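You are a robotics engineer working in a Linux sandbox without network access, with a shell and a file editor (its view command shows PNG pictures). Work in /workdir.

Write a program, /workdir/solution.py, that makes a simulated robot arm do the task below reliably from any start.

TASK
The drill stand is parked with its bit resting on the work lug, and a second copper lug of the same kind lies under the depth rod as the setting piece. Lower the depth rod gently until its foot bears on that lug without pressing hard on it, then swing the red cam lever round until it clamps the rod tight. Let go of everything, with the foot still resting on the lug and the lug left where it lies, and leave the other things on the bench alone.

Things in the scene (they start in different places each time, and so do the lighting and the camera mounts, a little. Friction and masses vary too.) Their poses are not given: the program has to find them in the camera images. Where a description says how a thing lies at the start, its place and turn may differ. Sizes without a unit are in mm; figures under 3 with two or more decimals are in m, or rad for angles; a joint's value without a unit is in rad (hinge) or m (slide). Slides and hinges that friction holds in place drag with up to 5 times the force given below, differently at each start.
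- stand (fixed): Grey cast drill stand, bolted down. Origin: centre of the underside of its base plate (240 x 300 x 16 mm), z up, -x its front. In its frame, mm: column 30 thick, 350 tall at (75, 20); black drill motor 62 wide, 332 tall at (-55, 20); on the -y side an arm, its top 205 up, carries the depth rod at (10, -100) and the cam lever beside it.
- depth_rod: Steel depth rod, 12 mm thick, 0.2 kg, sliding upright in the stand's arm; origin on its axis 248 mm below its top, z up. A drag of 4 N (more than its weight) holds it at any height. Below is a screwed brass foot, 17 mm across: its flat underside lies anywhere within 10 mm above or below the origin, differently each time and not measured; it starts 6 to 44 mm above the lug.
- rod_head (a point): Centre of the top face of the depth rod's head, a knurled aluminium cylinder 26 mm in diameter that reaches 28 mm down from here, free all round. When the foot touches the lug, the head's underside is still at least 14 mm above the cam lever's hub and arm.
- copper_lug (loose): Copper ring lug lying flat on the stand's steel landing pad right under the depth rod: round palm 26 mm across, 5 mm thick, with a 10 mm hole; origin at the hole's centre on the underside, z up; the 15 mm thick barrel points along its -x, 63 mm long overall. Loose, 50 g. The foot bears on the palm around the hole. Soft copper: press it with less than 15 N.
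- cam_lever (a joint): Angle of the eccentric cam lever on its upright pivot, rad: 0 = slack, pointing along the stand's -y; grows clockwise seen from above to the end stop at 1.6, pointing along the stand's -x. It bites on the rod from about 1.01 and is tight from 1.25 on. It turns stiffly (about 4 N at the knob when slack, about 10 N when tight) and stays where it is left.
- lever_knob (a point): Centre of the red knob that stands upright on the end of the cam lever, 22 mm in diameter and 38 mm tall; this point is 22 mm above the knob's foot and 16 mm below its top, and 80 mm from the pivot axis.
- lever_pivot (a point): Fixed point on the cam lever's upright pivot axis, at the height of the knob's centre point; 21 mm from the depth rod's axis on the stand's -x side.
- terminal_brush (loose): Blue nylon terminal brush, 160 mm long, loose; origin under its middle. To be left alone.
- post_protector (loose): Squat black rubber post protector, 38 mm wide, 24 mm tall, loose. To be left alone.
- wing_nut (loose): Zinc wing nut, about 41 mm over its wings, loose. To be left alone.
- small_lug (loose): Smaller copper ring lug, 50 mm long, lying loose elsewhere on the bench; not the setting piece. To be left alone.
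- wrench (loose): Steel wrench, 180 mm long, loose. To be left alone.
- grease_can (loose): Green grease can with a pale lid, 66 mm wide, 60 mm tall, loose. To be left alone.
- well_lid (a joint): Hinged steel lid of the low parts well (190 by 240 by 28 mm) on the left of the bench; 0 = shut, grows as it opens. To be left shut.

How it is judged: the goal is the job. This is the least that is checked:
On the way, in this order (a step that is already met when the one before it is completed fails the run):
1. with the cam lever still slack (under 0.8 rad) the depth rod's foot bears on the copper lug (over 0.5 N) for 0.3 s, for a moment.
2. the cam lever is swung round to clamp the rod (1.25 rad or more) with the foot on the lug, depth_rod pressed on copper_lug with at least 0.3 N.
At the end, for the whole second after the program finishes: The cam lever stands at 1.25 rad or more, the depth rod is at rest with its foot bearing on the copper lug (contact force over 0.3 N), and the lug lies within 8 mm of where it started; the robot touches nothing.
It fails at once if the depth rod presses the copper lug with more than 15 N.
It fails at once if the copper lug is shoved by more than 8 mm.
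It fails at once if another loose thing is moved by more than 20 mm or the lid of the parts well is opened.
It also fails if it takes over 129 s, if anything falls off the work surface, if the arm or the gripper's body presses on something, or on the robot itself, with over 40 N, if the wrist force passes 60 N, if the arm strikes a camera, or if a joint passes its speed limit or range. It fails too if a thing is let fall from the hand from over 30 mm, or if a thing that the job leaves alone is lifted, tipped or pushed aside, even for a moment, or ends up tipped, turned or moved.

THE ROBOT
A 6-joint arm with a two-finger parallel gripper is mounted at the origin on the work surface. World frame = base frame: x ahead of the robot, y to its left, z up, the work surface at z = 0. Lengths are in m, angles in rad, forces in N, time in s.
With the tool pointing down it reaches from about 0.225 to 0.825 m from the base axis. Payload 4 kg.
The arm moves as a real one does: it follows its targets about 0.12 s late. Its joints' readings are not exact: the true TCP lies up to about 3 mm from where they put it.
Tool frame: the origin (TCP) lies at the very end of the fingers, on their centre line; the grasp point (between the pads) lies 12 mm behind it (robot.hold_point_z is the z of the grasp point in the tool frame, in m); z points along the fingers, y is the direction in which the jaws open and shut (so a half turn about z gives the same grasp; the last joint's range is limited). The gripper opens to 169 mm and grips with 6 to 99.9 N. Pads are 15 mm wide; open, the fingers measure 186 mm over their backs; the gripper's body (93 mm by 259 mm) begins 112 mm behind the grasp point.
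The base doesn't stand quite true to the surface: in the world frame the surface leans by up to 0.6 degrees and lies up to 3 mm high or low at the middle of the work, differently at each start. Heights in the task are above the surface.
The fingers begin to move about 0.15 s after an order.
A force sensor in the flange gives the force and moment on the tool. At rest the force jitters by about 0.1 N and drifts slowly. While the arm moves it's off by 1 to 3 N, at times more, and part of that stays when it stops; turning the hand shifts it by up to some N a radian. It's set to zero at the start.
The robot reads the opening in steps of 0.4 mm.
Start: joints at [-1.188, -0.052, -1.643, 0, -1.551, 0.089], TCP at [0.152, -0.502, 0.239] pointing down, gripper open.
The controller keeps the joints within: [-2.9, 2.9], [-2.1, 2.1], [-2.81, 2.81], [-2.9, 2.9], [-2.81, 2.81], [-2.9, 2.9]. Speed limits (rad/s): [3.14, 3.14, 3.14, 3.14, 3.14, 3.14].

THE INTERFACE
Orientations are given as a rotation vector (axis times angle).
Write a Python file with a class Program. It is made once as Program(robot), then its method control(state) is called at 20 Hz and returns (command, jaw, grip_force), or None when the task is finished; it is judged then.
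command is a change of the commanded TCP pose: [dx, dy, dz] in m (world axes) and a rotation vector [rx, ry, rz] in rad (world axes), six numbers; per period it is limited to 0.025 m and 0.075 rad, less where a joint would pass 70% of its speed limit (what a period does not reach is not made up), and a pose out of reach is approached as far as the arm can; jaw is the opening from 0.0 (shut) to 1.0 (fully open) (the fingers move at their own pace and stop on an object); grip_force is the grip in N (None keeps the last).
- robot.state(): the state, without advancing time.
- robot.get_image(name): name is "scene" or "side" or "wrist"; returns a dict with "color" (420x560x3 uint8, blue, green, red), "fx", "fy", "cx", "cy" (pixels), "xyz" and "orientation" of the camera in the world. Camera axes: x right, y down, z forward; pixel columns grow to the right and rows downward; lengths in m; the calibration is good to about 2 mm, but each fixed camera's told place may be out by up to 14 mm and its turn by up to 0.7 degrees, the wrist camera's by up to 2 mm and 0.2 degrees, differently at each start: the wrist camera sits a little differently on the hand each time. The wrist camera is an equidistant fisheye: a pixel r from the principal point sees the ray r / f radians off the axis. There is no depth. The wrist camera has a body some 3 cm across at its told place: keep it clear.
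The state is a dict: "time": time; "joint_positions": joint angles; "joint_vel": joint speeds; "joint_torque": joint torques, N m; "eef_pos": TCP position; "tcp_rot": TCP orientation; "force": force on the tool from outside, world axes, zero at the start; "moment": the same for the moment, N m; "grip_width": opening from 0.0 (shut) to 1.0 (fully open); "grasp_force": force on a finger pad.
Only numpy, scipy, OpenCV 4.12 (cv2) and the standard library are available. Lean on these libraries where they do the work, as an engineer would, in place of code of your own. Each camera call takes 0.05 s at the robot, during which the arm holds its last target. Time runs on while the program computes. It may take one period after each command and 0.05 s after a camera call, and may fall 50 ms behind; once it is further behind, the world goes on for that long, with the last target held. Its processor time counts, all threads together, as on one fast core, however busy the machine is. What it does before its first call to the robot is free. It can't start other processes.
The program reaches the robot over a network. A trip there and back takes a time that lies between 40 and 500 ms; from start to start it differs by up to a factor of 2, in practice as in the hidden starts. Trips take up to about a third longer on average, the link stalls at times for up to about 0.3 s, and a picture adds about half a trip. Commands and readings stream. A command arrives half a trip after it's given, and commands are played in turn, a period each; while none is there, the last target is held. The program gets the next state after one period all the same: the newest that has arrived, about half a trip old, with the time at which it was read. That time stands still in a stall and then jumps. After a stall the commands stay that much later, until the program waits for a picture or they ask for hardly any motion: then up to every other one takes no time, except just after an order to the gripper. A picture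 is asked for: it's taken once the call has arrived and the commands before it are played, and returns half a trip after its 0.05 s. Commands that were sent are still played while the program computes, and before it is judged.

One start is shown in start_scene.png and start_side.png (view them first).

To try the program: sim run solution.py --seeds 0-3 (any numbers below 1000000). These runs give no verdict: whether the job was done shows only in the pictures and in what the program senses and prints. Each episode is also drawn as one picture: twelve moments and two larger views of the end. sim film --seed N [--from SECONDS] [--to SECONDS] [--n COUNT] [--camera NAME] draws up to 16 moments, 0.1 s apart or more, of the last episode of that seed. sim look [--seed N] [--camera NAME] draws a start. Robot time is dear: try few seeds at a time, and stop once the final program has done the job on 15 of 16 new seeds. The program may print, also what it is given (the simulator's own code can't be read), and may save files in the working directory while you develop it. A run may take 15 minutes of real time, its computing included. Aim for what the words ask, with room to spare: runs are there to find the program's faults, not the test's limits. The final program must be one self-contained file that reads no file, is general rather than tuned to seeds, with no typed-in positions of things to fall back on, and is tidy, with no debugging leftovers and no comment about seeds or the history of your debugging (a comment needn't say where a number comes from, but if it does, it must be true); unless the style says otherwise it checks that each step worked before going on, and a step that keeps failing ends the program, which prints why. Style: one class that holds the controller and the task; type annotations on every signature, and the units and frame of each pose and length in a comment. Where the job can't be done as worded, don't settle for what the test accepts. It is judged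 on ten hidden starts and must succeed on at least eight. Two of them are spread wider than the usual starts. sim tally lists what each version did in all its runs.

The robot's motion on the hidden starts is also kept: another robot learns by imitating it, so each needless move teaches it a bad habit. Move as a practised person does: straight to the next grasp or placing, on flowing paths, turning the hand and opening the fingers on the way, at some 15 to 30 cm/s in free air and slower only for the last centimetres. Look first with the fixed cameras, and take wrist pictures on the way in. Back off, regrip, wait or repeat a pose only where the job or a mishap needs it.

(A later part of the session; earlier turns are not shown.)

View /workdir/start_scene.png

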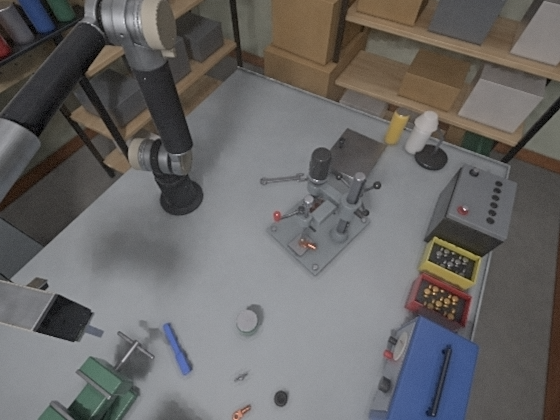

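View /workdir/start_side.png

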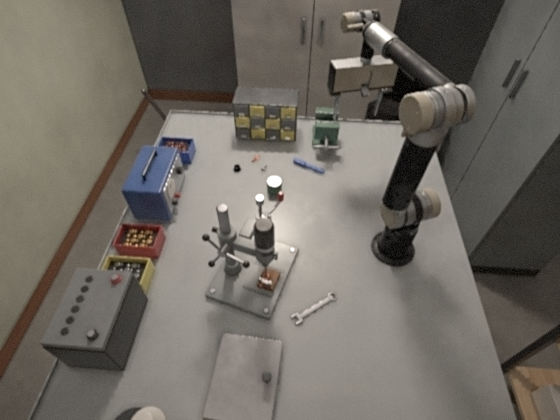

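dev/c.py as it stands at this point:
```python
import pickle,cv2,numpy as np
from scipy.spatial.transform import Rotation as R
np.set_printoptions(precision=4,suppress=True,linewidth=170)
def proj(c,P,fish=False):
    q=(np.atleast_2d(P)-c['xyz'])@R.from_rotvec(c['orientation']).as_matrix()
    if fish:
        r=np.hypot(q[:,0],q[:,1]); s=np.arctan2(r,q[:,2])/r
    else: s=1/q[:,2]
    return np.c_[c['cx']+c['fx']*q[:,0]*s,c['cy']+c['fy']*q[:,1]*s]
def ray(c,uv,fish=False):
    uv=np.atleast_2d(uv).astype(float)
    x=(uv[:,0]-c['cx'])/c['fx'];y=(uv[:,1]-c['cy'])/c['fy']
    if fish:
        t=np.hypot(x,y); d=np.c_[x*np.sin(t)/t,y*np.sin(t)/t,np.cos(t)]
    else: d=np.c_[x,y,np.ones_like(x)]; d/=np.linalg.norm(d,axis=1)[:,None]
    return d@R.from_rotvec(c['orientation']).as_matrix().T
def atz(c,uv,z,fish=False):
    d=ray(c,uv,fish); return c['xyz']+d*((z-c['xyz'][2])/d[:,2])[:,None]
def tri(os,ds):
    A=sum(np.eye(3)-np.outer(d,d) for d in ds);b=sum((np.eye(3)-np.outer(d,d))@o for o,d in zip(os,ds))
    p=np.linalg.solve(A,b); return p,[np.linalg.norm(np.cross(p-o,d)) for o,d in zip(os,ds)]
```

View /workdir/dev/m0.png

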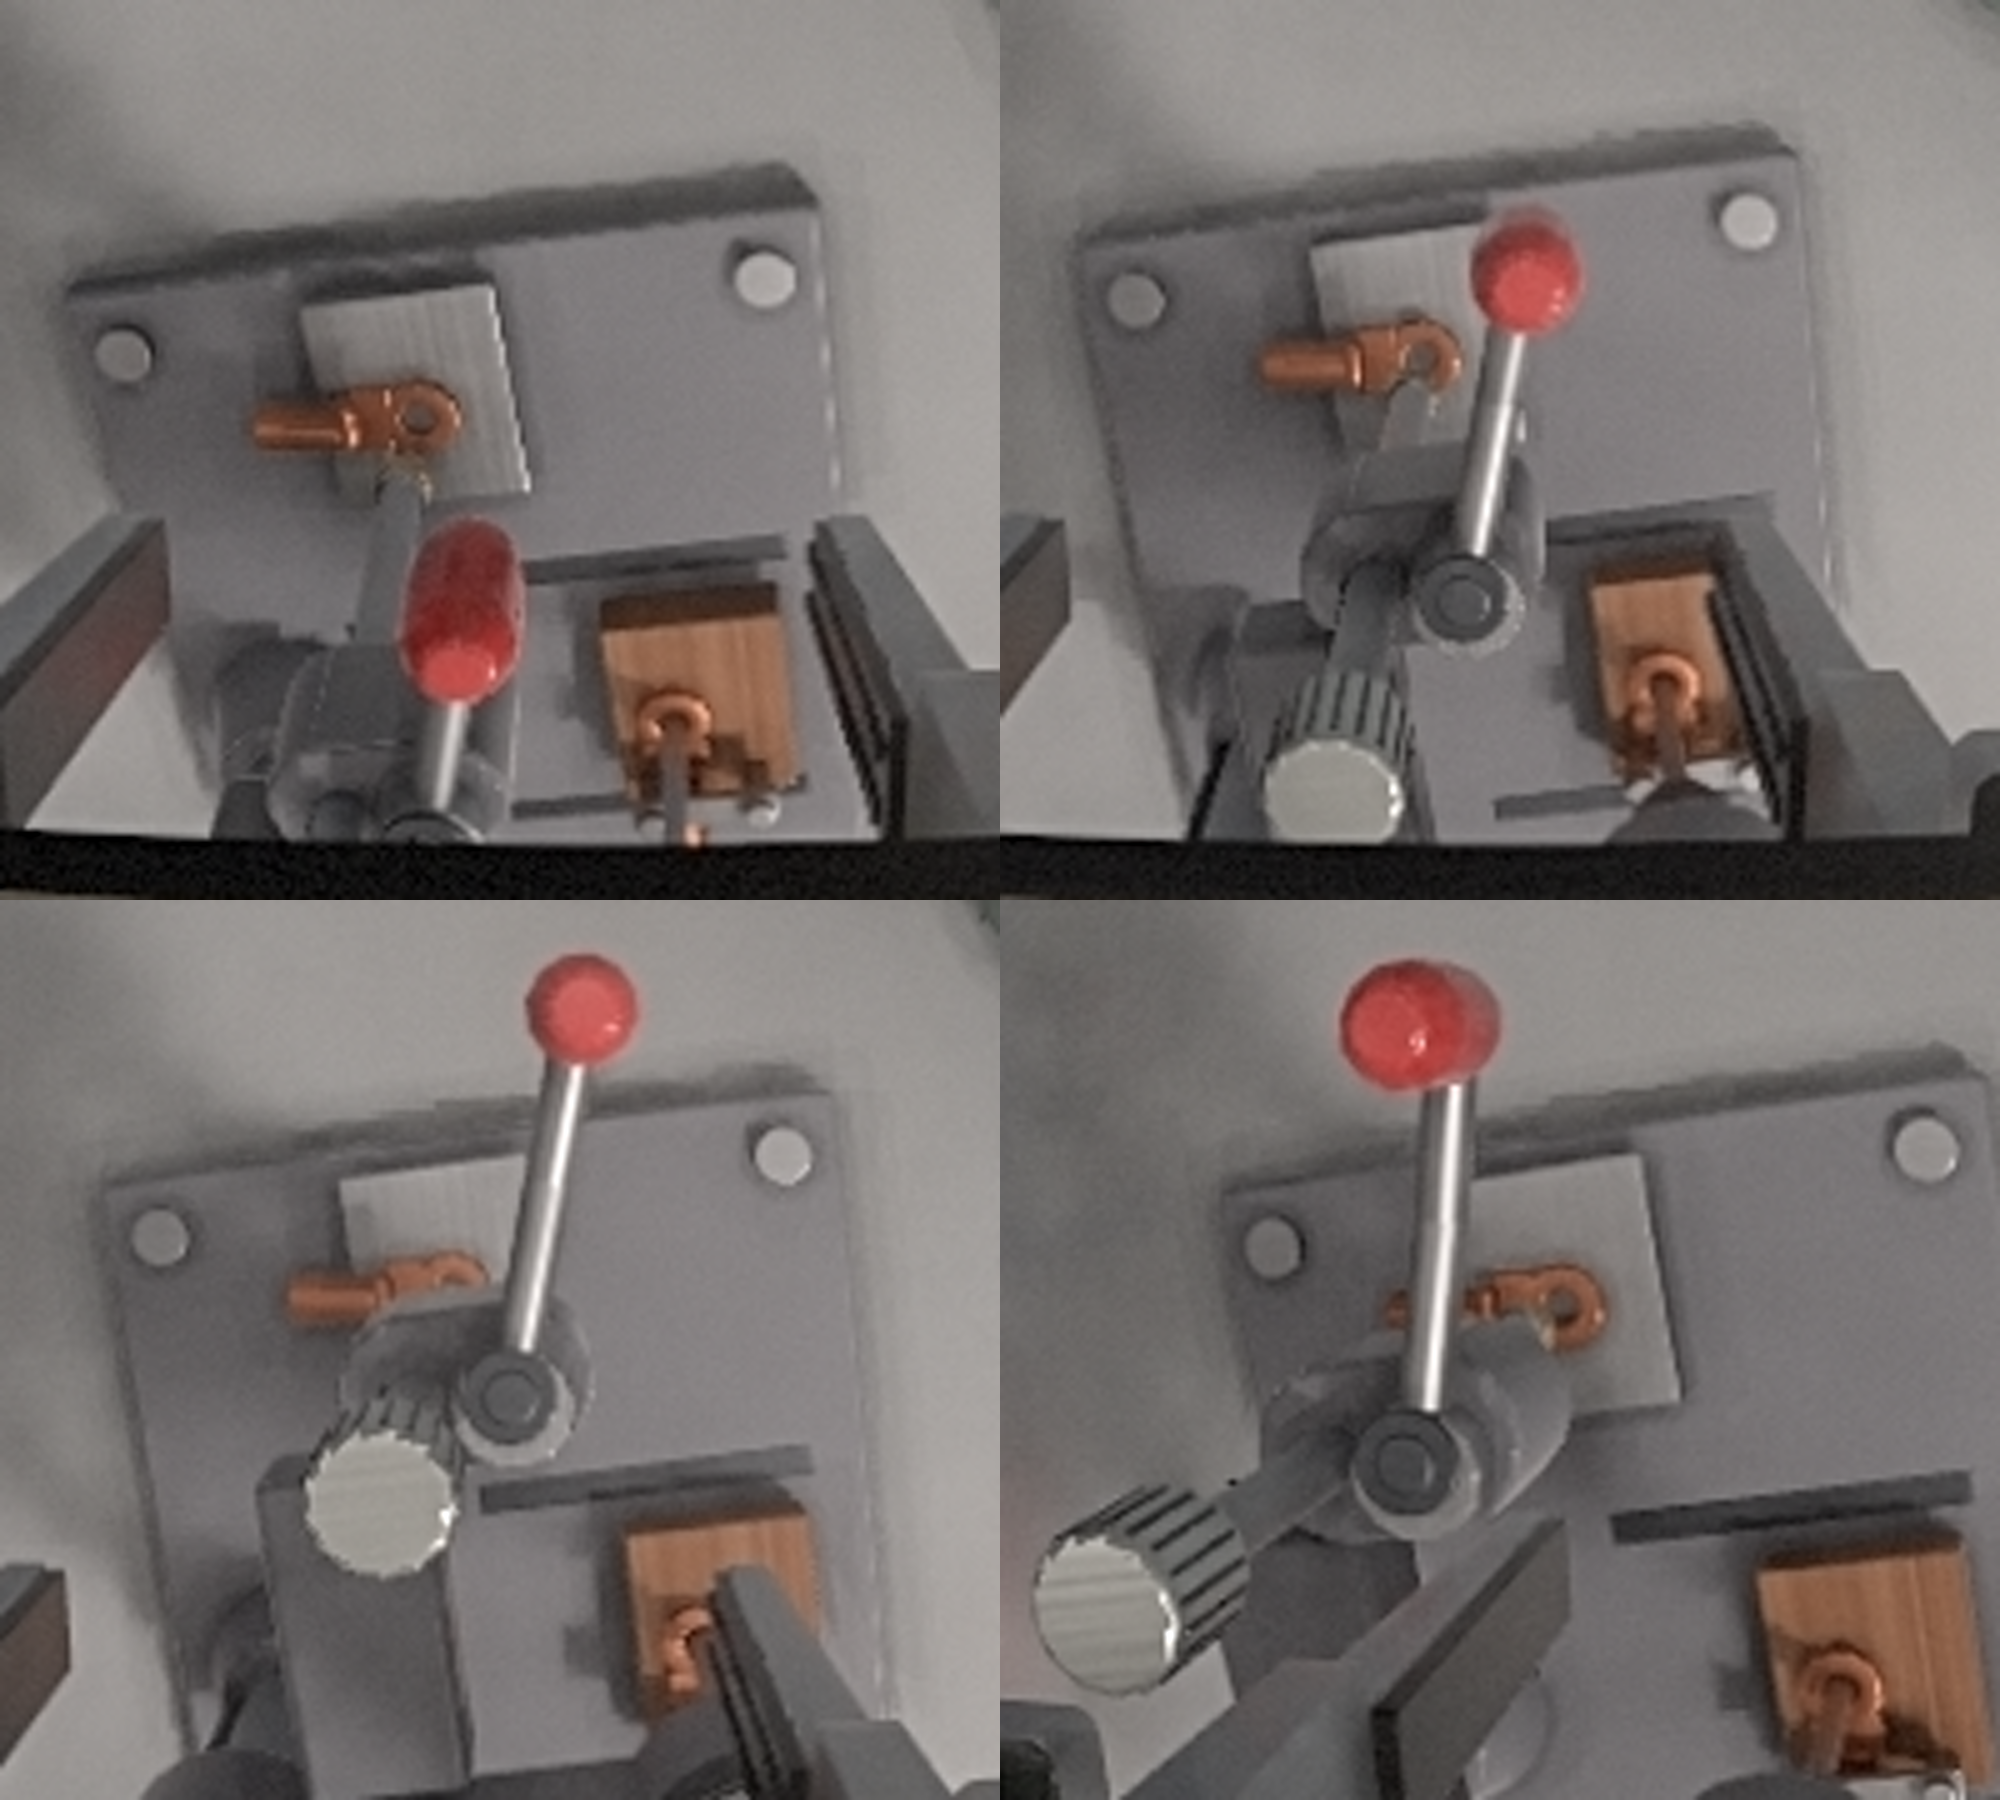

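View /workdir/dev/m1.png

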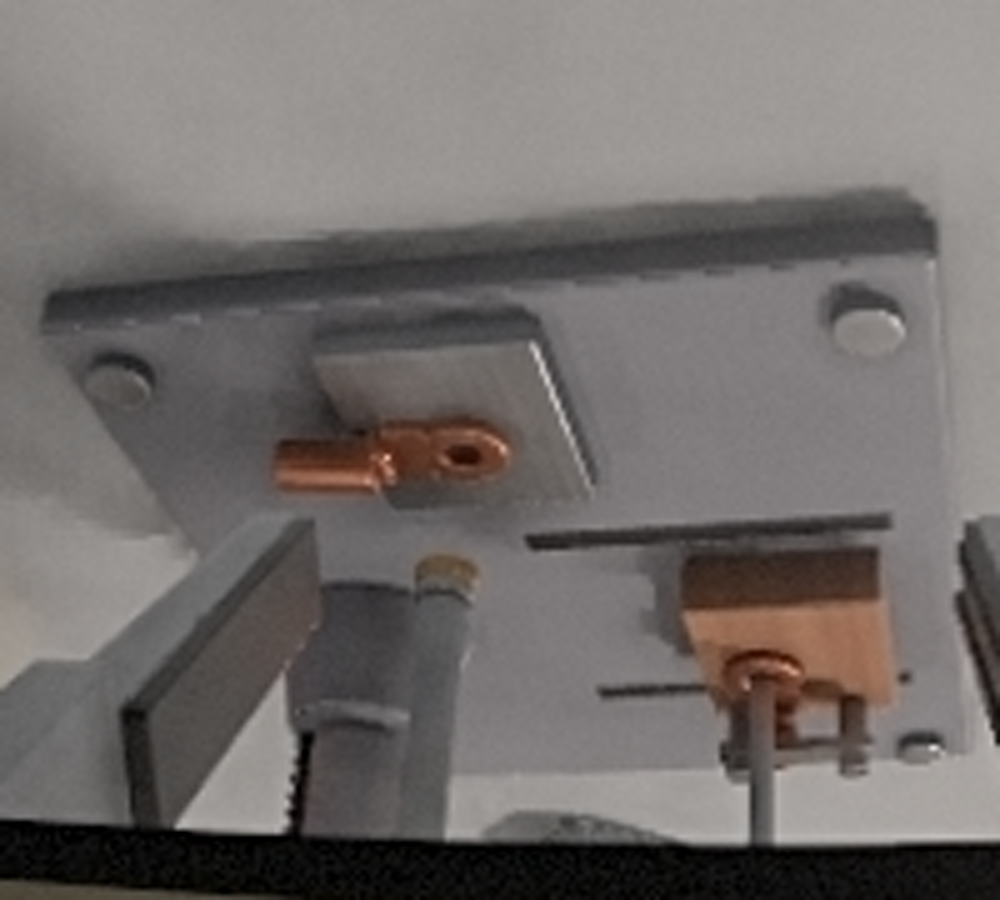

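```bash
cd /workdir/dev; cat > g.py <<'E'
from c import *
d=pickle.load(open('views_69538.pkl','rb'))
P=d['pics'][1::2]
O=[(130,140),(160,140),(180,140),(180,110),(80,120)]
T=[(0,0),(0,0),(1000,0),(0,900),(1000,900)]
F=dict(boltL=[(118,385),(123,355),(1136,300),(160,1237),(1273,1247)],
boltR=[(868,332),(765,280),(1749,221),(782,1156),(1925,1149)],
cornL=[(42,332),(66,299),(1081,247),(107,1189),(1225,1194)],
cornR=[(936,253),(819,207),(1796,153),(830,1090),(1984,1074)],
padFL=[(314,355),(302,307),(1311,247),(340,1181),None],
padFR=[(534,341),(492,286),None,None,(1641,1154)],
padBR=[(594,497),(529,490),None,None,(1680,1401)],
hole=[(462,456),(419,416),(1420,357),None,(1560,1308)],
hub=[None,None,(1466,603),(509,1395),(1403,1464)],
head=[None,None,(1333,798),(382,1503),(1106,1614)],
knobtop=[None,(457,669),(1524,287),(581,1012),(1391,1029)],
slotR=[(890,521),(785,546),(1773,503),(811,1458),(1970,1486)],
slotL=[(527,542),None,None,(481,1499),(1613,1529)],
blockL=[(684,611),(601,631),(1592,586),(627,1536),(1757,1572)],
blockR=[(880,600),(779,613),None,(811,1512),(1965,1547)],
)
X={}
for k,v in F.items():
    os=[];ds=[]
    for i,u in enumerate(v):
        if u: os.append(P[i]['xyz']);ds.append(ray(P[i],(np.array(u)-T[i]+.5)/5-.5+O[i],1)[0])
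    X[k],e=tri(os,ds);print(k,X[k]*1e3,np.array(e)*1e3)
v=X['boltL']-X['boltR'];yaw=np.arctan2(v[1],v[0]);S=R.from_euler('z',yaw);o=X['hub']-S.apply([-.011,-.1,0]);o[2]=0
print(yaw,o)
for k in X:print(k,(S.inv().apply(X[k]-o)*1e3).round(1))
E
python3 g.py
```

```text
boltL [739.3096 -78.5068  20.213 ] [0.7144 0.2759 0.3452 0.2181 0.4581]
boltR [ 543.8534 -121.3429   22.3365] [0.3242 0.2752 0.0868 0.4771 0.0686]
cornL [759.3006 -92.8146  13.6655] [0.9604 0.3965 0.3432 0.7658 0.6886]
cornR [ 529.67   -143.4958   14.5022] [0.1304 0.3591 0.4335 0.1989 0.3478]
padFL [ 682.0758 -101.0447   23.1526] [0.1276 0.2696 0.1446 0.2271]
padFR [ 624.6939 -113.9046   24.9119] [0.615  0.2115 0.5046]
padBR [609.2208 -43.743   25.7341] [0.5766 0.1275 0.451 ]
hole [644.5445 -69.6756  30.6416] [0.5434 0.8172 0.224  0.7019]
hub [625.6297 -73.7744 223.8423] [0.4534 0.6605 0.2194]
head [646.5075 -68.5017 301.1708] [0.3454 0.1763 0.1802]
knobtop [ 619.4019 -152.0794  255.6911] [0.5924 0.6424 0.4072 0.5366]
slotR [523.402  -24.1785  17.4458] [0.2239 0.7396 0.7728 0.3535 0.2975]
slotL [629.6334  -0.6452  16.3743] [0.5616 0.2828 0.4166]
blockL [582.382    2.3677  35.6954] [0.2021 0.1424 0.1674 0.1038 0.0373]
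blockR [524.6307 -10.4003  36.1835] [0.6089 1.0639 0.1891 1.4897]
0.21574815102984882 [0.615  0.0263 0.    ]
boltL [  99.  -129.    20.2]
boltR [-101.1 -129.    22.3]
cornL [ 115.5 -147.2   13.7]
cornR [-119.7 -147.6   14.5]
padFL [  38.3 -138.7   23.2]
padFR [ -20.5 -139.    24.9]
padBR [-20.6 -67.2  25.7]
hole [   8.4 -100.    30.6]
hub [ -11.  -100.   223.8]
head [ 10.5 -99.3 301.2]
knobtop [ -33.8 -175.2  255.7]
slotR [-100.2  -29.7   17.4]
slotL [  8.6 -29.4  16.4]
blockL [-36.9 -16.4  35.7]
blockR [-96.1 -16.5  36.2]
```

```bash
cd /workdir/dev; cat > exp.py <<'E'
class Program(Base):
    name='MODE'
    def run(s):
        s.start(); s.o=np.array([.615,.0263,0])+[.0016,.0005,0]; s.yaw=.2157; s.S=R.from_euler('z',s.yaw)
        s.down=s.S*R.from_matrix([[0,-1,0],[-1,0,0],[0,0,-1]])
        push=s.name=='push'
        s.jaw=0.02 if push else .3; s.gf=20
        yield from s.move(s.W(-.15,-.25,.34),s.down)
        yield from s.move(s.W(.01,-.1,.33)); s.pic()
        yield from s.move(s.W(.01,-.1,.305 if push else .281),v=.1)
        if not push:
            s.tag='close';s.jaw=0; yield from s.wait(1.2); s.pic()
        s.tag='fast';z0=s.p[2]
        for i in range(30 if push else 20): yield s.p-[0,0,.0004],s.R
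        s.tag='slow';F=[]
        for i in range(400):
            yield s.p-[0,0,.0001],s.R
            F.append(s.st['force'][2])
            if i>25 and F[-1]-np.median(F[-40:-10])>4:break
        s.tag='hold';yield from s.wait(1.2)
        s.tag='rel'
        if not push: s.jaw=.3; yield from s.wait(.6)
        yield from s.move(s.p+[0,0,.035],v=.1); s.jaw=.3
        a0=.295
        def K(a,z=.236):return s.W(-.011-.08*np.sin(a),-.1-.08*np.cos(a),z),R.from_euler('z',-a)*s.down
        s.tag='tok'
        yield from s.move(*K(a0,.3)); yield from s.move(*K(a0),v=.15)
        yield from s.wait(.2);s.pic()
        s.tag='grip';s.jaw=.17 if push else 0; s.gf=60 if push else 20
        yield from s.wait(.8)
        s.tag='turn';a=a0;f0=s.st['force']
        while a<1.5 and np.linalg.norm(s.st['force']-f0)<42:
            a+=.02; yield K(a)
        print(a);yield from s.wait(.6);s.pic()
        s.tag='open';s.jaw=.3;yield from s.wait(.6);s.pic()
        yield from s.move(*K(a,.3));yield from s.wait(.2);s.pic()
E
for m in push grip; do cat head.py > e_$m.py; sed s/MODE/$m/ exp.py >> e_$m.py; (cd ..; sim run dev/e_$m.py --seeds 1); done
python3 -c "import matplotlib" 
cat > plot.py <<'E'
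from c import *
import sys
def panel(t,ys,title,marks=(),W=1500,H=260):
    im=np.full((H,W,3),255,np.uint8);lo=min(map(np.min,ys));hi=max(map(np.max,ys))+1e-6
    X=lambda t:(50+(np.asarray(t)-T0)/(T1-T0)*(W-60)).astype(int);Y=lambda y:(H-18-(np.asarray(y)-lo)/(hi-lo)*(H-36)).astype(int)
    T0,T1=t[0],t[-1]
    st=[s for s in(.01,.02,.05,.1,.2,.5,1,2,5,10,20,50,100,200) if (hi-lo)/s<11][0]
    for v in np.arange(np.ceil(lo/st)*st,hi,st): cv2.line(im,(50,int(Y(v))),(W,int(Y(v))),(220,)*3);cv2.putText(im,f'{v:.4g}',(2,int(Y(v))+4),0,.4,(0,0,0))
    for v in np.arange(np.ceil(T0),T1): cv2.line(im,(int(X(v)),0),(int(X(v)),H-15),(230,)*3);cv2.putText(im,f'{v:.0f}',(int(X(v))-5,H-3),0,.4,(0,0,0))
    for v,n in marks: cv2.line(im,(int(X(v)),0),(int(X(v)),H-15),(0,160,200));cv2.putText(im,n,(int(X(v)),26),0,.4,(0,100,200))
    for y,c in zip(ys,[(0,0,255),(0,150,0),(255,0,0),(0,0,0)]): cv2.polylines(im,[np.c_[X(t),Y(y)].astype(np.int32)],False,c,1,cv2.LINE_AA)
    cv2.putText(im,title,(60,12),0,.5,(0,0,0));return im
def arr(L,k): return np.array([l[k] for l in L])
def marks(L): return [(b['time'],b['tag']) for a,b in zip(L,L[1:]) if a['tag']!=b['tag']]
if __name__=='__main__':
    out=[]
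    for f in sys.argv[1:]:
        L=pickle.load(open(f,'rb'))['log'];i=[i for i,l in enumerate(L) if l['tag']][0];L=L[i-10:];t=arr(L,'time');m=marks(L)
        out+=[panel(t,arr(L,'force').T,f+' F',m,H=380),panel(t,np.clip((arr(L,'eef_pos')-arr(L,'cmd')).T*1e3,-5,5),'err',m),panel(t,[arr(L,'grip_width')*169,arr(L,'grasp_force')],'w,gf',m,H=150)]
    cv2.imwrite('m0.png',np.vstack(out))
E
python3 plot.py push_69538.pkl grip_69538.pkl
```

View /workdir/dev/m0.png

```text
seed 1: ran (32.67 s)
  peaks (forces smoothed over 0.04 s; joint_speed as a share of its limit): {'wrist_N': 8.47, 'joint_speed': 0.17}
  printed:
    1.515000000000001
seed 1 drawn, picture: /workdir/pics/film_11_1.png
1 run
seed 1: ran (35.33 s)
  peaks (forces smoothed over 0.04 s; joint_speed as a share of its limit): {'wrist_N': 10.05, 'joint_speed': 0.17}
  printed:
    1.515000000000001
seed 1 drawn, picture: /workdir/pics/film_12_1.png
1 run
Traceback (most recent call last):
  File "<string>", line 1, in <module>
    import matplotlib
ModuleNotFoundError: No module named 'matplotlib'
```

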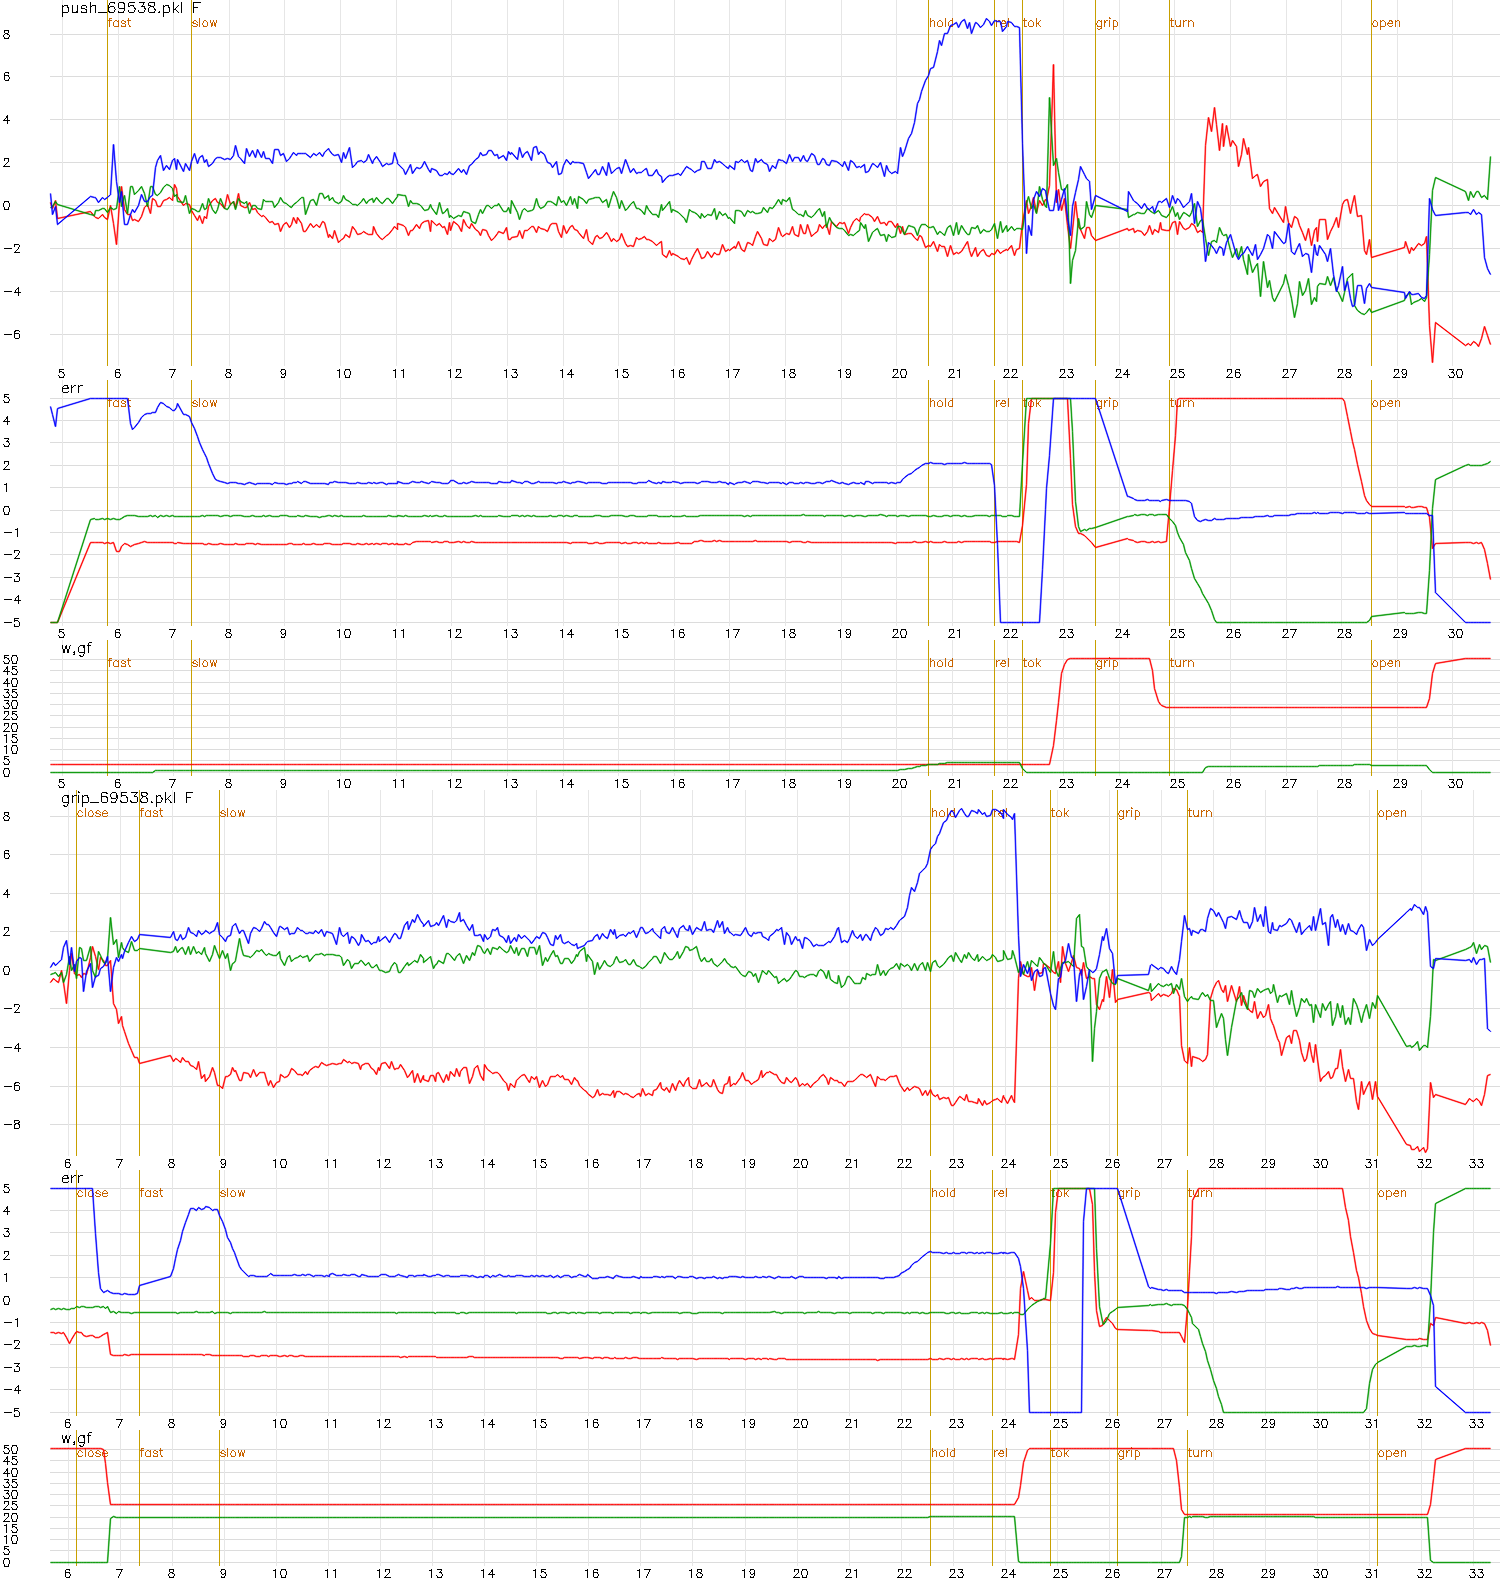

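```bash
cd /workdir/dev; python3 -c "
from plot import *
for f in ('push','grip'):
    d=pickle.load(open(f+'_69538.pkl','rb'));L=d['log']
    i=[i for i,l in enumerate(L) if l['tag']=='hold'][0]
    j=[i for i,l in enumerate(L) if l['tag']=='fast'][0]
    for l in L[j+8:j+26]+L[i-18:i+14]:print(f,round(l['time'],3),round(l['cmd'][2]*1e3,2),l['eef_pos']*1e3,l['force'].round(2),round(l['grasp_force'],2),round(l['grip_width']*169,1))
    for l in [l for l in L if l['tag']=='turn'][::4]:print(f,round(l['time'],3),R.from_rotvec(l['tcp_rot']).inv().apply(l['force']).round(1),round(l['grasp_force'],2),round(l['grip_width']*169,1),l['joint_positions'].round(2))
J=[cv2.resize(p['color'][60:340,100:460],None,fx=1.8,fy=1.8,interpolation=cv2.INTER_CUBIC) for p in d['pics']]
cv2.imwrite('m0.png',np.vstack([np.hstack(J[i:i+3]) for i in (0,3)]))
"
```

View /workdir/dev/m0.png

View /workdir/pics/film_12_1.png

```text
push 6.225 301.4 [646.1394 -68.9969 305.2565] [-0.42  0.91 -0.4 ] 0.0 3.5
push 6.258 301.0 [646.1871 -68.9915 304.6107] [-0.7   0.89 -0.2 ] 0.0 3.5
push 6.3 300.6 [646.2291 -69.0079 304.262 ] [-0.66  0.52 -0.33] 0.0 3.5
push 6.358 300.2 [646.2891 -69.0366 304.1282] [-0.72  0.73  0.01] 0.0 3.5
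push 6.425 299.8 [646.3164 -69.0196 303.9272] [-0.51  0.9   0.5 ] 0.0 3.5
push 6.475 299.4 [646.3495 -69.0343 303.6512] [-0.08  0.57  0.17] 0.0 3.5
push 6.525 299.0 [646.3323 -69.0142 303.3083] [ 0.06 -0.04  0.21] 0.0 3.5
push 6.575 298.6 [646.3275 -68.9944 302.9087] [-0.38  0.9   0.42] 0.0 3.5
push 6.625 298.2 [646.3381 -69.0263 302.5557] [0.31 0.87 0.49] 0.0 3.5
push 6.675 297.8 [646.3065 -69.0029 302.1325] [0.22 0.53 1.8 ] 0.88 3.5
push 6.717 297.4 [646.3034 -69.0591 301.9965] [-0.06  0.48  2.11] 0.81 3.5
push 6.758 297.0 [646.2999 -69.0028 301.8057] [-0.03  0.6   2.32] 0.75 3.5
push 6.817 296.6 [646.3131 -69.0151 301.3344] [0.24 0.86 1.63] 0.74 3.5
push 6.875 296.2 [646.2996 -68.9905 300.8289] [0.28 1.   1.86] 0.73 3.5
push 6.925 295.8 [646.3123 -69.0405 300.3585] [0.39 0.92 1.69] 0.74 3.5
push 6.975 295.4 [646.3016 -69.0091 299.8401] [0.26 0.77 2.1 ] 0.74 3.5
push 7.017 295.0 [646.2764 -69.0111 299.4406] [0.96 0.4  2.21] 0.73 3.5
push 7.042 294.6 [646.2872 -69.0388 299.1969] [0.78 0.51 1.71] 0.74 3.5
push 19.65 268.2 [646.3247 -68.9687 269.4378] [-0.51 -1.08  1.8 ] 0.72 3.5
push 19.7 268.1 [646.3124 -68.962  269.3271] [-0.85 -1.39  2.03] 0.72 3.5
push 19.775 268.0 [646.3279 -68.9836 269.2218] [-0.77 -1.34  1.36] 0.72 3.5
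push 19.808 267.9 [646.3166 -69.0149 269.1349] [-0.9  -1.67  1.88] 0.72 3.5
push 19.858 267.8 [646.31   -69.     268.9991] [-0.74 -1.34  1.64] 0.72 3.5
push 19.908 267.7 [646.3358 -68.9982 268.9298] [-0.76 -1.5   1.48] 0.72 3.5
push 19.975 267.6 [646.2918 -69.0061 268.7935] [-1.01 -1.45  1.6 ] 0.72 3.5
push 20.008 267.5 [646.3304 -69.017  268.7443] [-0.82 -1.    1.5 ] 0.72 3.5
push 20.058 267.4 [646.3245 -69.0062 268.6362] [-1.31 -0.99  2.72] 1.33 3.5
push 20.108 267.3 [646.3049 -69.006  268.6815] [-0.96 -1.17  2.27] 1.05 3.5
push 20.142 267.2 [646.3268 -68.9747 268.6328] [-1.34 -1.36  2.53] 1.2 3.5
push 20.217 267.1 [646.3259 -69.0139 268.6728] [-1.32 -0.92  3.12] 1.5 3.5
push 20.267 267.0 [646.3218 -69.0003 268.634 ] [-1.32 -0.95  3.35] 1.72 3.5
push 20.317 266.9 [646.3498 -68.9905 268.6419] [-1.51 -1.04  3.88] 1.97 3.5
push 20.375 266.8 [646.3158 -69.0047 268.6365] [-1.65 -1.41  4.76] 2.3 3.5
push 20.408 266.7 [646.3305 -68.9958 268.6141] [-1.4  -1.06  4.95] 2.5 3.5
push 20.45 266.6 [646.3144 -69.0011 268.6077] [-1.44 -0.88  5.31] 2.76 3.5
push 20.517 266.5 [646.3464 -69.0046 268.5818] [-1.95 -0.9   5.85] 2.98 3.5
push 20.575 266.5 [646.3292 -69.0201 268.568 ] [-1.86 -1.02  6.06] 3.14 3.5
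push 20.608 266.5 [646.3435 -69.0109 268.6066] [-1.9  -1.02  6.38] 3.23 3.5
push 20.667 266.5 [646.3296 -68.9925 268.5842] [-1.68 -0.99  6.45] 3.38 3.5
push 20.725 266.5 [646.3411 -69.0176 268.5747] [-2.12 -1.33  7.17] 3.54 3.5
push 20.767 266.5 [646.3426 -69.019  268.5933] [-1.79 -1.2   7.7 ] 3.65 3.5
push 20.8 266.5 [646.3402 -69.0355 268.5945] [-1.89 -1.25  7.49] 3.74 3.5
push 20.867 266.5 [646.3684 -68.9851 268.5466] [-1.92 -1.37  8.02] 3.91 3.5
push 20.917 266.5 [646.3397 -68.9946 268.5718] [-2.38 -1.04  8.04] 4.05 3.5
push 20.967 266.5 [646.3403 -69.0209 268.5765] [-1.84 -0.95  8.41] 4.13 3.5
push 21.017 266.5 [646.3384 -68.9935 268.5785] [-2.27 -1.38  8.45] 4.13 3.5
push 21.067 266.5 [646.3427 -68.9929 268.5771] [-2.18 -0.81  8.53] 4.13 3.5
push 21.108 266.5 [646.365  -69.0022 268.5674] [-2.26 -1.35  8.29] 4.12 3.5
push 21.167 266.5 [646.3206 -69.0369 268.5761] [-2.16 -0.94  8.6 ] 4.12 3.5
push 21.217 266.5 [646.3559 -69.0073 268.6108] [-1.9  -1.14  8.69] 4.12 3.5
push 24.908 [0.5 1.1 0.1] 0.0 28.6 [-0.17  0.23 -1.34  0.   -1.57  1.48]
push 25.092 [ 0.7  0.7 -0.2] 0.0 28.6 [-0.17  0.23 -1.34  0.   -1.57  1.48]
push 25.3 [ 0.4  0.8 -0.6] 0.0 28.6 [-0.17  0.23 -1.34  0.   -1.57  1.48]
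push 25.5 [0.8 1.2 0.8] 0.0 28.6 [-0.17  0.22 -1.36  0.   -1.56  1.54]
push 25.708 [ 0.6 -4.8  2. ] 2.52 28.6 [-0.17  0.2  -1.38  0.   -1.56  1.63]
push 25.883 [ 0.5 -3.   2.3] 2.49 28.6 [-0.17  0.19 -1.39  0.   -1.56  1.69]
push 26.108 [ 0.8 -3.3  2.3] 2.44 28.6 [-0.17  0.17 -1.41  0.   -1.55  1.79]
push 26.3 [ 1.8 -3.6  1.9] 2.47 28.6 [-0.17  0.16 -1.43  0.   -1.55  1.87]
push 26.483 [ 1.6 -2.6  2.5] 2.49 28.6 [-0.16  0.14 -1.45  0.   -1.55  1.94]
push 26.708 [ 2.9 -1.9  1.4] 2.52 28.6 [-0.16  0.13 -1.47  0.   -1.55  2.04]
push 26.8 [ 3.6 -2.7  1.2] 2.53 28.6 [-0.16  0.12 -1.47  0.   -1.55  2.08]
push 27.1 [ 3.8 -2.3  2.1] 2.49 28.6 [-0.15  0.1  -1.5   0.   -1.55  2.21]
push 27.3 [ 3.7 -2.3  2.3] 2.53 28.6 [-0.14  0.09 -1.51  0.   -1.55  2.26]
push 27.508 [ 3.5 -2.7  1.8] 2.6 28.6 [-0.14  0.07 -1.52  0.   -1.55  2.35]
push 27.708 [ 2.5 -2.7  2.3] 2.78 28.6 [-0.13  0.06 -1.53 -0.   -1.54  2.44]
push 27.9 [ 2.4 -3.2  4. ] 2.93 28.6 [-0.12  0.05 -1.54 -0.   -1.54  2.53]
push 28.1 [ 1.1 -3.2  3.6] 3.04 28.6 [-0.11  0.04 -1.55 -0.   -1.54  2.62]
push 28.283 [ 2.1 -4.4  3.8] 3.22 28.6 [-0.1   0.04 -1.56 -0.   -1.54  2.7 ]
push 28.5 [ 2.9 -4.1  3.6] 3.37 28.6 [-0.09  0.03 -1.57 -0.   -1.54  2.77]
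grip 8.308 277.4 [645.3455 -69.2909 281.2323] [-4.74  1.22  2.2 ] 20.0 25.5
grip 8.35 277.0 [645.3438 -69.3126 281.0807] [-4.93  0.83  1.97] 20.0 25.5
grip 8.408 276.6 [645.3342 -69.2996 280.6727] [-4.98  1.26  1.92] 20.0 25.5
grip 8.467 276.2 [645.3371 -69.258  280.2154] [-5.14  0.87  1.77] 20.0 25.5
grip 8.5 275.8 [645.3259 -69.3125 279.9422] [-4.73  1.    2.07] 20.0 25.5
grip 8.567 275.4 [645.3415 -69.2909 279.4309] [-5.58  0.8   1.86] 20.0 25.5
grip 8.608 275.0 [645.3074 -69.2819 279.1023] [-5.42  1.21  1.99] 20.0 25.5
grip 8.642 274.6 [645.3188 -69.2981 278.7955] [-5.74  0.87  2.05] 20.0 25.5
grip 8.708 274.2 [645.3194 -69.3146 278.3299] [-5.5   0.49  1.9 ] 20.0 25.5
grip 8.767 273.8 [645.3078 -69.2666 277.793 ] [-5.05  0.81  2.  ] 20.0 25.5
grip 8.808 273.4 [645.2898 -69.3276 277.4422] [-5.31  1.27  2.07] 20.0 25.5
grip 8.867 273.0 [645.3145 -69.3149 277.0555] [-5.95  0.85  2.5 ] 20.0 25.5
grip 8.908 272.9 [645.3051 -69.2865 276.6545] [-5.95  0.6   1.88] 20.0 25.5
grip 8.958 272.8 [645.3123 -69.2992 276.2973] [-6.12  1.04  1.69] 20.0 25.5
grip 9.017 272.7 [645.3157 -69.3025 275.8318] [-5.52  0.62  1.49] 20.0 25.5
grip 9.067 272.6 [645.2864 -69.2944 275.3791] [-5.5   0.89  1.74] 20.0 25.5
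grip 9.108 272.5 [645.3038 -69.3261 275.0492] [-5.38  0.02  1.8 ] 20.0 25.5
grip 9.15 272.4 [645.2883 -69.2924 274.7168] [-5.04  0.33  2.3 ] 20.0 25.5
grip 21.658 247.4 [645.0994 -69.3331 248.3716] [-5.63 -0.01  1.93] 20.0 25.5
grip 21.7 247.3 [645.1015 -69.2848 248.2907] [-5.69 -0.26  2.16] 20.0 25.5
grip 21.75 247.2 [645.0929 -69.3137 248.2056] [-5.55  0.02  2.09] 20.0 25.5
grip 21.8 247.1 [645.0929 -69.2882 248.1195] [-5.5   0.09  2.24] 20.0 25.5
grip 21.85 247.0 [645.1179 -69.3086 248.017 ] [-5.48  0.17  2.14] 20.0 25.5
grip 21.9 246.9 [645.0975 -69.2863 247.9325] [-5.46  0.36  2.3 ] 20.0 25.5
grip 21.958 246.8 [645.0994 -69.309  247.8801] [-5.87  0.05  2.56] 20.0 25.5
grip 21.983 246.7 [645.1126 -69.3018 247.8778] [-5.96  0.37  2.64] 20.0 25.5
grip 22.058 246.6 [645.0943 -69.3492 247.852 ] [-6.29  0.19  2.78] 20.0 25.5
grip 22.117 246.5 [645.0984 -69.2794 247.8415] [-6.05  0.3   3.28] 20.0 25.5
grip 22.15 246.4 [645.098  -69.3339 247.8182] [-6.22  0.2   3.87] 20.0 25.5
grip 22.2 246.3 [645.1156 -69.3003 247.8267] [-6.15 -0.    4.27] 20.0 25.5
grip 22.25 246.2 [645.1192 -69.301  247.8701] [-6.03  0.35  4.11] 20.0 25.5
grip 22.317 246.1 [645.1089 -69.2965 247.8114] [-6.06 -0.02  4.54] 20.0 25.5
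grip 22.358 246.0 [645.12   -69.3263 247.8271] [-6.11  0.24  5.02] 20.0 25.5
grip 22.417 245.9 [645.123  -69.307  247.8285] [-6.48  0.42  5.17] 20.0 25.5
grip 22.458 245.8 [645.1161 -69.3239 247.8132] [-6.22  0.02  5.34] 20.0 25.5
grip 22.508 245.7 [645.111  -69.3263 247.8398] [-6.48  0.39  5.53] 20.0 25.5
grip 22.558 245.7 [645.1385 -69.3213 247.8623] [-6.19 -0.08  6.24] 20.0 25.5
grip 22.608 245.7 [645.1246 -69.3127 247.821 ] [-6.41  0.43  6.4 ] 20.0 25.5
grip 22.658 245.7 [645.1127 -69.3165 247.8011] [-6.52  0.49  6.6 ] 20.0 25.5
grip 22.692 245.7 [645.1267 -69.3097 247.8349] [-6.44  0.27  6.93] 20.0 25.5
grip 22.742 245.7 [645.1509 -69.3202 247.8014] [-6.67  0.17  7.07] 20.01 25.5
grip 22.817 245.7 [645.1224 -69.2962 247.7852] [-6.61  0.31  7.69] 20.01 25.5
grip 22.867 245.7 [645.1433 -69.3237 247.8398] [-6.65  0.51  7.77] 20.01 25.5
grip 22.9 245.7 [645.1495 -69.3257 247.7827] [-6.61  0.66  8.04] 20.01 25.5
grip 22.958 245.7 [645.1289 -69.2956 247.7811] [-7.02  0.77  8.26] 20.01 25.5
grip 23.0 245.7 [645.1486 -69.3002 247.8071] [-6.98  0.48  8.17] 20.01 25.5
grip 23.05 245.7 [645.1359 -69.3404 247.7964] [-6.87  0.94  7.94] 20.01 25.5
grip 23.117 245.7 [645.1359 -69.3172 247.7956] [-6.52  0.58  8.31] 20.01 25.5
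grip 23.158 245.7 [645.1388 -69.3524 247.8097] [-6.59  0.41  8.42] 20.01 25.5
grip 23.208 245.7 [645.1342 -69.3481 247.8225] [-6.76  0.83  8.12] 20.01 25.5
grip 27.5 [ 2.   4.7 -2.1] 20.0 21.3 [-0.17  0.23 -1.34  0.   -1.57  1.48]
grip 27.7 [ 1.8  4.4 -1.9] 20.0 21.3 [-0.17  0.23 -1.34  0.   -1.57  1.48]
grip 27.892 [ 1.6  4.3 -2.7] 20.0 21.3 [-0.17  0.23 -1.34  0.   -1.57  1.48]
grip 28.092 [ 2.7  0.2 -3. ] 20.02 21.3 [-0.17  0.22 -1.36  0.   -1.56  1.53]
grip 28.275 [ 4.7  0.7 -2.8] 20.01 21.3 [-0.17  0.21 -1.37 -0.   -1.56  1.6 ]
grip 28.492 [ 1.6  0.4 -3.1] 20.01 21.3 [-0.17  0.19 -1.39  0.   -1.56  1.69]
grip 28.692 [ 1.7  1.6 -2.2] 20.01 21.3 [-0.17  0.17 -1.41  0.   -1.56  1.77]
grip 28.892 [ 1.9  1.4 -2.9] 20.01 21.3 [-0.17  0.16 -1.43  0.   -1.56  1.85]
grip 29.092 [ 2.3  1.5 -1.9] 20.01 21.3 [-0.16  0.14 -1.45  0.   -1.55  1.94]
grip 29.258 [ 3.2  2.4 -2.3] 20.01 21.3 [-0.16  0.13 -1.46  0.   -1.55  2.01]
grip 29.5 [ 3.2  2.2 -2.6] 20.01 21.3 [-0.15  0.11 -1.48  0.   -1.55  2.11]
grip 29.692 [ 4.   2.  -1.8] 20.0 21.3 [-0.15  0.1  -1.49  0.   -1.55  2.19]
grip 29.883 [ 4.4  1.6 -2.1] 20.0 21.3 [-0.14  0.08 -1.51  0.   -1.55  2.28]
grip 30.1 [ 5.5  1.9 -2.4] 20.0 21.3 [-0.13  0.07 -1.52  0.   -1.55  2.37]
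grip 30.292 [ 6.2  0.5 -2.9] 20.0 21.3 [-0.13  0.06 -1.53  0.   -1.55  2.45]
grip 30.475 [ 5.3  0.7 -2.4] 20.0 21.3 [-0.12  0.05 -1.54  0.   -1.55  2.54]
grip 30.683 [ 5.7  0.8 -2. ] 20.0 21.3 [-0.11  0.04 -1.55  0.   -1.55  2.63]
grip 30.883 [ 6.8 -0.1 -2.2] 20.0 21.3 [-0.1   0.03 -1.56 -0.   -1.55  2.72]
grip 31.1 [ 6.1 -0.3 -1.4] 20.0 21.3 [-0.09  0.03 -1.57 -0.   -1.55  2.77]
```

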